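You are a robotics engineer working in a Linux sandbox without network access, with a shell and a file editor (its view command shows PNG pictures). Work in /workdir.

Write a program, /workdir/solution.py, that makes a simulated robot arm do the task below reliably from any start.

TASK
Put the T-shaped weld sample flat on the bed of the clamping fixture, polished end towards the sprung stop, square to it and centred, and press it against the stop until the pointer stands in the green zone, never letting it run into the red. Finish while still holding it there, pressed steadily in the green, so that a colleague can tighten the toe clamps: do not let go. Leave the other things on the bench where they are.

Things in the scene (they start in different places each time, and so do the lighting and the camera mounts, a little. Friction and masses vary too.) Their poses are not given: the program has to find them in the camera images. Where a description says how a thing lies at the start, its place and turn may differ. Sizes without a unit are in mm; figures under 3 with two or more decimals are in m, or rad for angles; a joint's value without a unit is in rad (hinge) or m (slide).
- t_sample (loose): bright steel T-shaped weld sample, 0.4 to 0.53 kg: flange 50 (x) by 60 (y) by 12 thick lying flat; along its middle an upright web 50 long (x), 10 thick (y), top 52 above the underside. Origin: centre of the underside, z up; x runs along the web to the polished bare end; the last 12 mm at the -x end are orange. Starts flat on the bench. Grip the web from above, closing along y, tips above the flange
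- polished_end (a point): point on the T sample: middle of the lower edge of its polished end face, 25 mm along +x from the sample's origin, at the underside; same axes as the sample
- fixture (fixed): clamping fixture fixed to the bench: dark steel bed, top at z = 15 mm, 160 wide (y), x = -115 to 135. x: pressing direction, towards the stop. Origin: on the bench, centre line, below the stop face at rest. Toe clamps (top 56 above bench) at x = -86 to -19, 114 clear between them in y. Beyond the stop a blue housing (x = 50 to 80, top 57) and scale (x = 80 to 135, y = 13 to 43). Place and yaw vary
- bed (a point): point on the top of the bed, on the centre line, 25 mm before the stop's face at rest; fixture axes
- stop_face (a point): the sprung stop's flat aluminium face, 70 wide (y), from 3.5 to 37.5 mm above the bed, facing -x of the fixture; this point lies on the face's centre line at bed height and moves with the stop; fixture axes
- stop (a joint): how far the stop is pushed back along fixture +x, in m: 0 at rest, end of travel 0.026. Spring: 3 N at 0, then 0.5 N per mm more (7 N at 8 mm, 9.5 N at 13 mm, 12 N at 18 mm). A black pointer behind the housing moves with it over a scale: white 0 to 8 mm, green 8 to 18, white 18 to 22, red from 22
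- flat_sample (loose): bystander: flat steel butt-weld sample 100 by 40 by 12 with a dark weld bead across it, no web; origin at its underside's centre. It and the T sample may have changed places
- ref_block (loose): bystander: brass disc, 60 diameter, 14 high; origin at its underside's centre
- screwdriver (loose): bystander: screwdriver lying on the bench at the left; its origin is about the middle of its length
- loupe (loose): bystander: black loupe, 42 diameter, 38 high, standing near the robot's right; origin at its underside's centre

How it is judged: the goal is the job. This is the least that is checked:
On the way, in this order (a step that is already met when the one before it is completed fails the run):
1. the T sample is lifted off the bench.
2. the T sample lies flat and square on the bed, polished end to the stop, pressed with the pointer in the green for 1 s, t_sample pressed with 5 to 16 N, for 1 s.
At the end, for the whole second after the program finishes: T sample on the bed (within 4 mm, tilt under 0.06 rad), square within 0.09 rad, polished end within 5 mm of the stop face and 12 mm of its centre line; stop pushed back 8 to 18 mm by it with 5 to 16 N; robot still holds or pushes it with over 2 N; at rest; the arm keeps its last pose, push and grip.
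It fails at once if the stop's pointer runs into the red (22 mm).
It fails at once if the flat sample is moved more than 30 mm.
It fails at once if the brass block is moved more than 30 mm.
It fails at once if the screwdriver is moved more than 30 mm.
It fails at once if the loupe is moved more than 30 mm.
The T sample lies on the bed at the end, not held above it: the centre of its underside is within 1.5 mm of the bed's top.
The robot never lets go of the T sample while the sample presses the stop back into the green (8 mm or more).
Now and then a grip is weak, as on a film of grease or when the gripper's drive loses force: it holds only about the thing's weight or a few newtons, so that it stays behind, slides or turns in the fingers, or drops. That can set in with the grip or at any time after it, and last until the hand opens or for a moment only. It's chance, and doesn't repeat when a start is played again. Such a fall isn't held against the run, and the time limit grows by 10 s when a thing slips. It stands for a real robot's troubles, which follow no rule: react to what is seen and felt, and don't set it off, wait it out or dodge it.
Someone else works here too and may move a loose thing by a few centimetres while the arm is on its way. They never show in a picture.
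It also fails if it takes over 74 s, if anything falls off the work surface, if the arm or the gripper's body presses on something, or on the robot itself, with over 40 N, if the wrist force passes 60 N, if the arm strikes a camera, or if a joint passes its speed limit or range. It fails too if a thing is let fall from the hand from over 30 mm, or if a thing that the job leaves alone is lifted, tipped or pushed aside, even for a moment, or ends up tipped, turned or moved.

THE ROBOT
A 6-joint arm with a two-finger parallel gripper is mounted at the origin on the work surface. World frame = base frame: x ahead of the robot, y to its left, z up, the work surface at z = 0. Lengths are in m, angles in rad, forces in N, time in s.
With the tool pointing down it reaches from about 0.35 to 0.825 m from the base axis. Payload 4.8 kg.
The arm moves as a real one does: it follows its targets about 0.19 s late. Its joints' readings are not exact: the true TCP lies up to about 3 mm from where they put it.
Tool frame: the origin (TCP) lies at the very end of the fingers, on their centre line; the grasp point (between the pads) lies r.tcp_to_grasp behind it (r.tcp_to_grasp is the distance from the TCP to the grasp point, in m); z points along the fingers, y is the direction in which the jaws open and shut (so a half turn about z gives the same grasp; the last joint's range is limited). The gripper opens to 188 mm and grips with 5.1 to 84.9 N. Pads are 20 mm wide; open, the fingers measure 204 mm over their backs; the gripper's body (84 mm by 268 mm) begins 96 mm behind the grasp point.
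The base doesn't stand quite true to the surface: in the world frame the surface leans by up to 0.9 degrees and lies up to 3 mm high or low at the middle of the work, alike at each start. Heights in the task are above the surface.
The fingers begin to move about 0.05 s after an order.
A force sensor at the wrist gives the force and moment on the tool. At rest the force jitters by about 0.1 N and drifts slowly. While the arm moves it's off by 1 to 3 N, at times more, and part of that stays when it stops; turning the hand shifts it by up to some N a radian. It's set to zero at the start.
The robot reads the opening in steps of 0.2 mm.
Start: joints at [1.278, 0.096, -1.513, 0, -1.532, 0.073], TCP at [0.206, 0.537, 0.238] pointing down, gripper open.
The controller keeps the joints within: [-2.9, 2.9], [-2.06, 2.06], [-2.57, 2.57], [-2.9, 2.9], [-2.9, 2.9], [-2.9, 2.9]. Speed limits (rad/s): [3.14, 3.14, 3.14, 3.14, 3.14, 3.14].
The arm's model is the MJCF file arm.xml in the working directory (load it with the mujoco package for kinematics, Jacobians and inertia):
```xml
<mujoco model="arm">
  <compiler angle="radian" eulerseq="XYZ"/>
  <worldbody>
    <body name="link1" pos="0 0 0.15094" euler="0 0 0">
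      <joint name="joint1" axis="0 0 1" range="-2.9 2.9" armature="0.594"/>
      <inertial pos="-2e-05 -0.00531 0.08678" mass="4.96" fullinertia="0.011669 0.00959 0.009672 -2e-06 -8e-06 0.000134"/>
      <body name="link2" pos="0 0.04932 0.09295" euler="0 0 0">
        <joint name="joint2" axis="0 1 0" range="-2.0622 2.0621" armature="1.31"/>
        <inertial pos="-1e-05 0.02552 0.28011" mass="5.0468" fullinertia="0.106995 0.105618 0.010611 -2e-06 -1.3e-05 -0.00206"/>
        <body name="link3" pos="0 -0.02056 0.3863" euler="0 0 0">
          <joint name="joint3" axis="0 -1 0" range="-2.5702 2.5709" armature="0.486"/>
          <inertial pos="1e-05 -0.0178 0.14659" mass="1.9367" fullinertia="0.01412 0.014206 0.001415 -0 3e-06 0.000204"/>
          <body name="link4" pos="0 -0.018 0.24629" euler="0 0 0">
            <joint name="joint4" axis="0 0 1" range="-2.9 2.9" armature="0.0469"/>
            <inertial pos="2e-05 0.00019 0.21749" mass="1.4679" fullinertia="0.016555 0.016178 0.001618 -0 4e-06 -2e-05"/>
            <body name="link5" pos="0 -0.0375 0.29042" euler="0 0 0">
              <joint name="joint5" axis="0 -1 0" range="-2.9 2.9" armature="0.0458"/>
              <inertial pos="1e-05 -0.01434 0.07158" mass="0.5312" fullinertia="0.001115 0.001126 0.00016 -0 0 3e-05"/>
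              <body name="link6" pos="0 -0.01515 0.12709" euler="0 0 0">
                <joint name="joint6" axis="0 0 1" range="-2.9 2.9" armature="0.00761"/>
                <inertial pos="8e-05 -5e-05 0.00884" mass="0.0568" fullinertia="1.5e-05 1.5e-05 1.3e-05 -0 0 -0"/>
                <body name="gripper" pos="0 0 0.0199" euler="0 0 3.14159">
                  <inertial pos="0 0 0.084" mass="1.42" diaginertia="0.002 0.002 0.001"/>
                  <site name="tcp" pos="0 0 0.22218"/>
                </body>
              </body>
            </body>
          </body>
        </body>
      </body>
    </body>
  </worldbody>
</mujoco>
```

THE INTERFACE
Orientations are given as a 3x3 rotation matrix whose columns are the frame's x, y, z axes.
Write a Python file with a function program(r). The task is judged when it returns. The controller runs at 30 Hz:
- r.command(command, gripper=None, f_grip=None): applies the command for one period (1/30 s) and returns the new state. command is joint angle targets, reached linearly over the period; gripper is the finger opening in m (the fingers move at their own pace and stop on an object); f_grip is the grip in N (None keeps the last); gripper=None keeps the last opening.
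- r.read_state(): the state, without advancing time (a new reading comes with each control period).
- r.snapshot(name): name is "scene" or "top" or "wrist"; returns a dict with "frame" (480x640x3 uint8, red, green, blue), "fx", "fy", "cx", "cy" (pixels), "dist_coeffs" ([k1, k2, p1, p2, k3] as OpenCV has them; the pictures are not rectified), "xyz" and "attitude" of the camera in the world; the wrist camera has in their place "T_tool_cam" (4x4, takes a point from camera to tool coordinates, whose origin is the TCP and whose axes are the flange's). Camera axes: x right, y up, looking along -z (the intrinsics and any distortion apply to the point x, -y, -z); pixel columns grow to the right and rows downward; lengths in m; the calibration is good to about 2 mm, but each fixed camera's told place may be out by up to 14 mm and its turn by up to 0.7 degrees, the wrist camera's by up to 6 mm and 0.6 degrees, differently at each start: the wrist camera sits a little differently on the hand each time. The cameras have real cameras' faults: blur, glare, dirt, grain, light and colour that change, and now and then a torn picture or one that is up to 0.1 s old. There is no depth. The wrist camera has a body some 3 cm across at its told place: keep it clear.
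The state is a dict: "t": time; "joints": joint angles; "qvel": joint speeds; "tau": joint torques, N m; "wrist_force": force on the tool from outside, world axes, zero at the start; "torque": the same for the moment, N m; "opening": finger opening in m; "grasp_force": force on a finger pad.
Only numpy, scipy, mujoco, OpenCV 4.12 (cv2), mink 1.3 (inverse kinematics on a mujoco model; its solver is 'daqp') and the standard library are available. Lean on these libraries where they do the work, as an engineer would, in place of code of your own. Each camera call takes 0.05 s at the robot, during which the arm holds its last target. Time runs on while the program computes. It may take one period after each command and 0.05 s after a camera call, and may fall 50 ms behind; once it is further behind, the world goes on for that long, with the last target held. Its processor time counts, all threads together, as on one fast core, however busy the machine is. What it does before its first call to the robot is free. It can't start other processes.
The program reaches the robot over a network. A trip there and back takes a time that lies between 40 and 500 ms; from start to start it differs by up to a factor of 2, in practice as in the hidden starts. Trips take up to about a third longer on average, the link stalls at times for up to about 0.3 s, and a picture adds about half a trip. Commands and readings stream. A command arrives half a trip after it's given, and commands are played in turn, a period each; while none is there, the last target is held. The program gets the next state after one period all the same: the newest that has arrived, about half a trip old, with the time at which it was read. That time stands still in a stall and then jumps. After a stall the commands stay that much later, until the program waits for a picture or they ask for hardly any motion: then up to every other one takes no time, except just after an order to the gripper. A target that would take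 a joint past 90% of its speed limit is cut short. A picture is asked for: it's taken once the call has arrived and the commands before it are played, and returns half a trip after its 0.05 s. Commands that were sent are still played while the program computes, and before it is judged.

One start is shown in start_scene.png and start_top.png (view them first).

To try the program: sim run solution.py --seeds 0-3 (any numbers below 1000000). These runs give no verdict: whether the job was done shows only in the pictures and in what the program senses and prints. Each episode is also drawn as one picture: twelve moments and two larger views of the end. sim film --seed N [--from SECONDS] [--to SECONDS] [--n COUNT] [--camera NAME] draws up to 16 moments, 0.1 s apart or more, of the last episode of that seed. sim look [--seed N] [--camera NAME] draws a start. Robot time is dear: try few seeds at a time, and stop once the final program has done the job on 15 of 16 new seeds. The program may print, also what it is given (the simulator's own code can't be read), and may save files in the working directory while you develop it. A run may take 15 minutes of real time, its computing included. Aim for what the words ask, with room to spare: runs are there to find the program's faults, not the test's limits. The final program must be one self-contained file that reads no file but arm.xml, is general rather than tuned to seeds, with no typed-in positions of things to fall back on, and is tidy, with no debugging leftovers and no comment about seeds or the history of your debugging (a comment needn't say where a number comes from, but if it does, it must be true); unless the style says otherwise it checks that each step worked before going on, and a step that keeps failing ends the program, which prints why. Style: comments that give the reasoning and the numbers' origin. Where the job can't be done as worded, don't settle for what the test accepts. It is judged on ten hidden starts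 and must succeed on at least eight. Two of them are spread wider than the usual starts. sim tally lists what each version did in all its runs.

View /workdir/start_scene.png

View /workdir/start_top.png

```bash
cd /workdir; ls -la; sim --help; sim run --help; sim look --help; sim film --help; nproc; python -V
```

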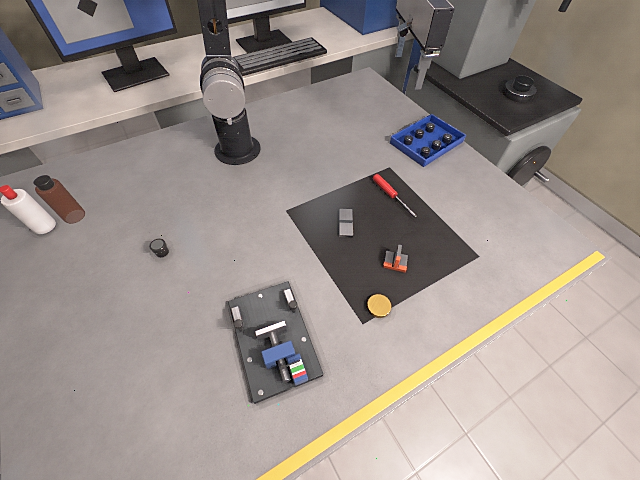

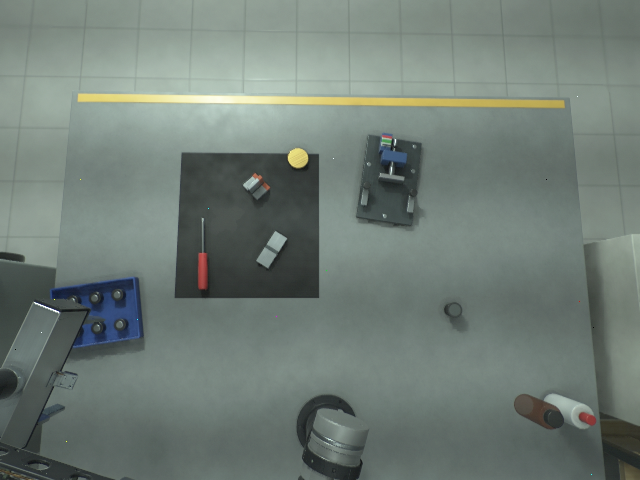

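```text
total 784
drwxr-xr-x  3 agent agent   4096 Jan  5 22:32 .
drwxr-xr-x 23 root  root    4096 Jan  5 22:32 ..
-rw-r--r--  1 agent agent   2080 Jan  1  1970 arm.xml
drwxr-xr-x  2 agent agent   4096 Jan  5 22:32 pics
-rw-r--r--  1 agent agent 452683 Jan  1  1970 start_scene.png
-rw-r--r--  1 agent agent 331671 Jan  1  1970 start_top.png
usage: sim [-h] {run,look,film,tally} ...

positional arguments:
  {run,look,film,tally}

options:
  -h, --help            show this help message and exit
usage: sim run [-h] [--seeds SEEDS] [--film] program

positional arguments:
  program

options:
  -h, --help     show this help message and exit
  --seeds SEEDS
  --film
usage: sim look [-h] [--seed SEED] [--camera CAMERA]

options:
  -h, --help       show this help message and exit
  --seed SEED
  --camera CAMERA
usage: sim film [-h] [--seed SEED] [--from START] [--to STOP] [--n N]
                [--camera CAMERA]

options:
  -h, --help       show this help message and exit
  --seed SEED
  --from START
  --to STOP
  --n N
  --camera CAMERA
4
Python 3.13.15
```

```bash
cd /workdir; for s in 1 2 3 4 5 6; do sim look --seed $s --camera top; done; sim look --seed 1 --camera wrist; ls pics
```

```text
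picture: /workdir/pics/look_1.png
picture: /workdir/pics/look_2.png
picture: /workdir/pics/look_3.png
picture: /workdir/pics/look_4.png
picture: /workdir/pics/look_5.png
picture: /workdir/pics/look_6.png
picture: /workdir/pics/look_7.png
look_1.png
look_2.png
look_3.png
look_4.png
look_5.png
look_6.png
look_7.png
```

```bash
cd /workdir; python -c "
import cv2,numpy as np
I=[cv2.imread(f'pics/look_{i}.png') for i in range(1,7)];print(I[0].shape)
cv2.imwrite('m.png',np.vstack([np.hstack(I[:3]),np.hstack(I[3:])]))"
```

View /workdir/m.png

View /workdir/pics/look_7.png

```text
(480, 640, 3)
```

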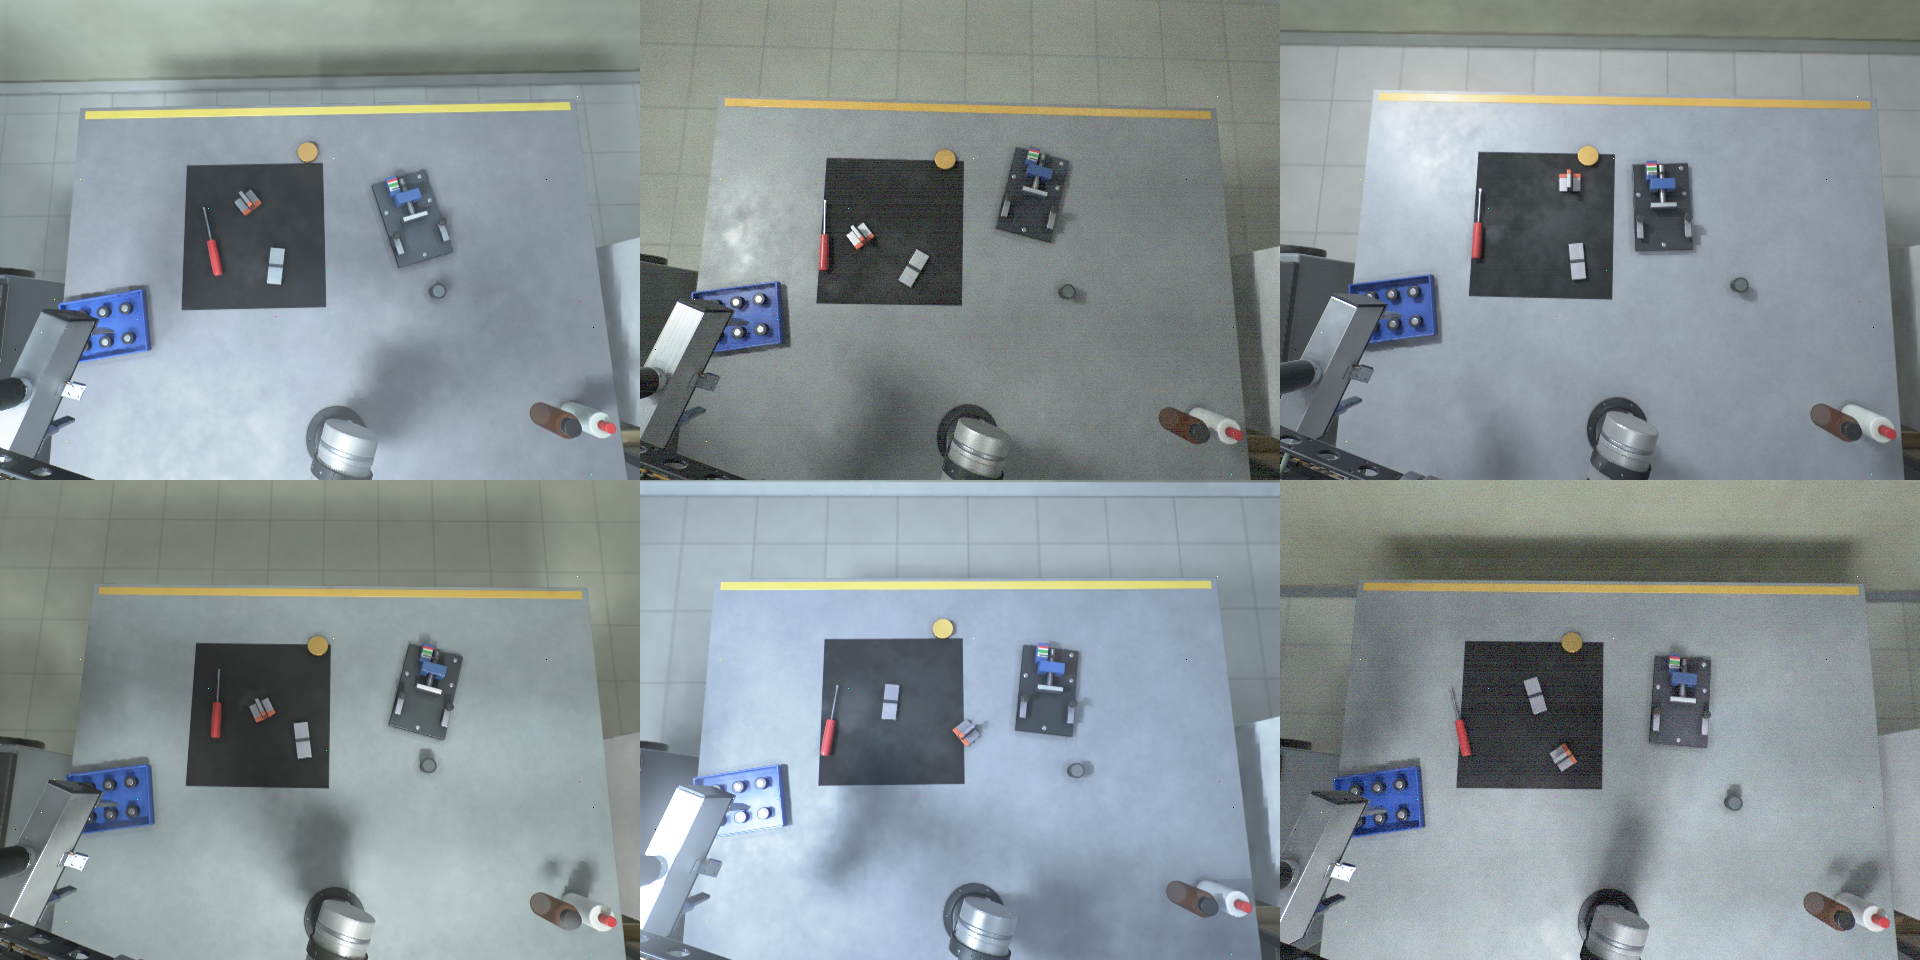

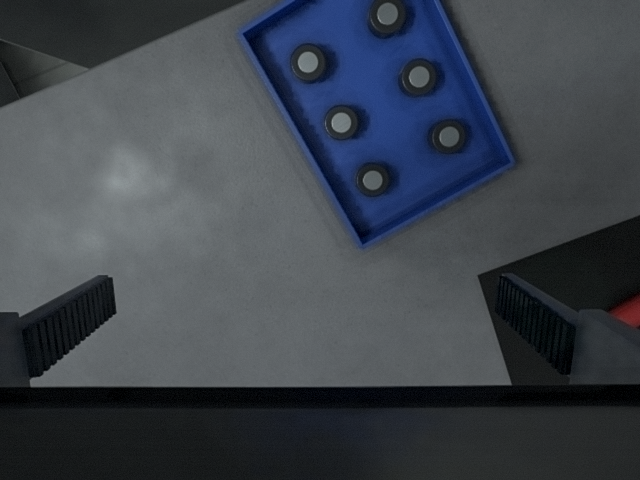

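```bash
cd /workdir; mkdir -p d; cat > probe.py <<'E'
import numpy as np, pickle, time
def program(r):
    np.set_printoptions(precision=4,suppress=True)
    print(r.tcp_to_grasp, r.read_state(), [a for a in dir(r) if a[0]!='_'])
    o={}
    for n in ("top","scene","wrist"):
        s=r.snapshot(n); o[n]=s
        print(n,{k:v for k,v in s.items() if k!='frame'}, r.read_state()['t'])
    pickle.dump(o,open(f'd/probe_{time.time():.0f}.pkl','wb'))
E
sim run probe.py --seeds 0; ls d; python -c "
import mujoco,numpy as np
m=mujoco.MjModel.from_xml_path('arm.xml');d=mujoco.MjData(m);d.qpos[:]=[1.278, 0.096, -1.513, 0, -1.532, 0.073];mujoco.mj_kinematics(m,d);print(d.site_xpos,d.site_xmat.reshape(3,3))"
```

```text
seed 0: ran (2.38 s)
  peaks (forces smoothed over 0.04 s; joint_speed as a share of its limit): {'wrist_N': 2.13, 'joint_speed': 0.01}
  printed:
    0.0115 {'t': 0.0, 'joints': array([ 1.2786,  0.1009, -1.5195,  0.0045, -1.5282,  0.0733]), 'qvel': array([ 0.003 , -0.0084,  0.0073, -0.0012,  0.003 , -0.0003]), 'tau': array([ -0.101 , -22.4723,  19.7211,  -1.2198,  -0.0126,   0.0052]), 'wrist_force': array([0., 0., 0.]), 'torque': array([-0.0001, -0.0009,  0.0005]), 'grasp_force': 0.0, 'opening': 0.188145} ['MotionError', 'command', 'read_state', 'snapshot', 'tcp_to_grasp']
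    top {'fx': 426.07, 'fy': 426.07, 'cx': 319.585, 'cy': 239.695, 'dist_coeffs': array([0., 0., 0., 0., 0.]), 'xyz': array([0.3398, 0.0292, 1.1754]), 'attitude': array([[-0.013 ,  0.9867, -0.1618],
           [-0.9999, -0.0129,  0.0014],
           [-0.0008,  0.1618,  0.9868]])} 0.2583
    scene {'fx': 332.13333333333327, 'fy': 332.13333333333327, 'cx': 319.5, 'cy': 239.5, 'dist_coeffs': array([0.0016, 0.    , 0.    , 0.    , 0.    ]), 'xyz': array([ 0.9682, -0.2265,  0.8073]), 'attitude': array([[ 0.4968, -0.7107,  0.4981],
           [ 0.8679,  0.4035, -0.2898],
           [ 0.005 ,  0.5762,  0.8173]])} 0.6083
    wrist {'fx': 431.6133333333333, 'fy': 433.15999999999997, 'cx': 319.5, 'cy': 239.5, 'dist_coeffs': array([-0.0603,  0.06  ,  0.    ,  0.    ,  0.    ]), 'T_tool_cam': array([[-0.0001,  0.9762,  0.2168,  0.0703],
           [ 1.    ,  0.0002, -0.0004,  0.0029],
           [-0.0005,  0.2168, -0.9762, -0.2013],
           [ 0.    ,  0.    ,  0.    ,  1.    ]])} 0.975
1 run
probe_1799188485.pkl
[[0.20565564 0.53706366 0.23874206]] [[ 3.57690520e-01  9.33840170e-01  1.71057991e-04]
 [ 9.33839998e-01 -3.57690559e-01  5.67430525e-04]
 [ 5.91075246e-04 -4.32237259e-05 -9.99999824e-01]]
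```

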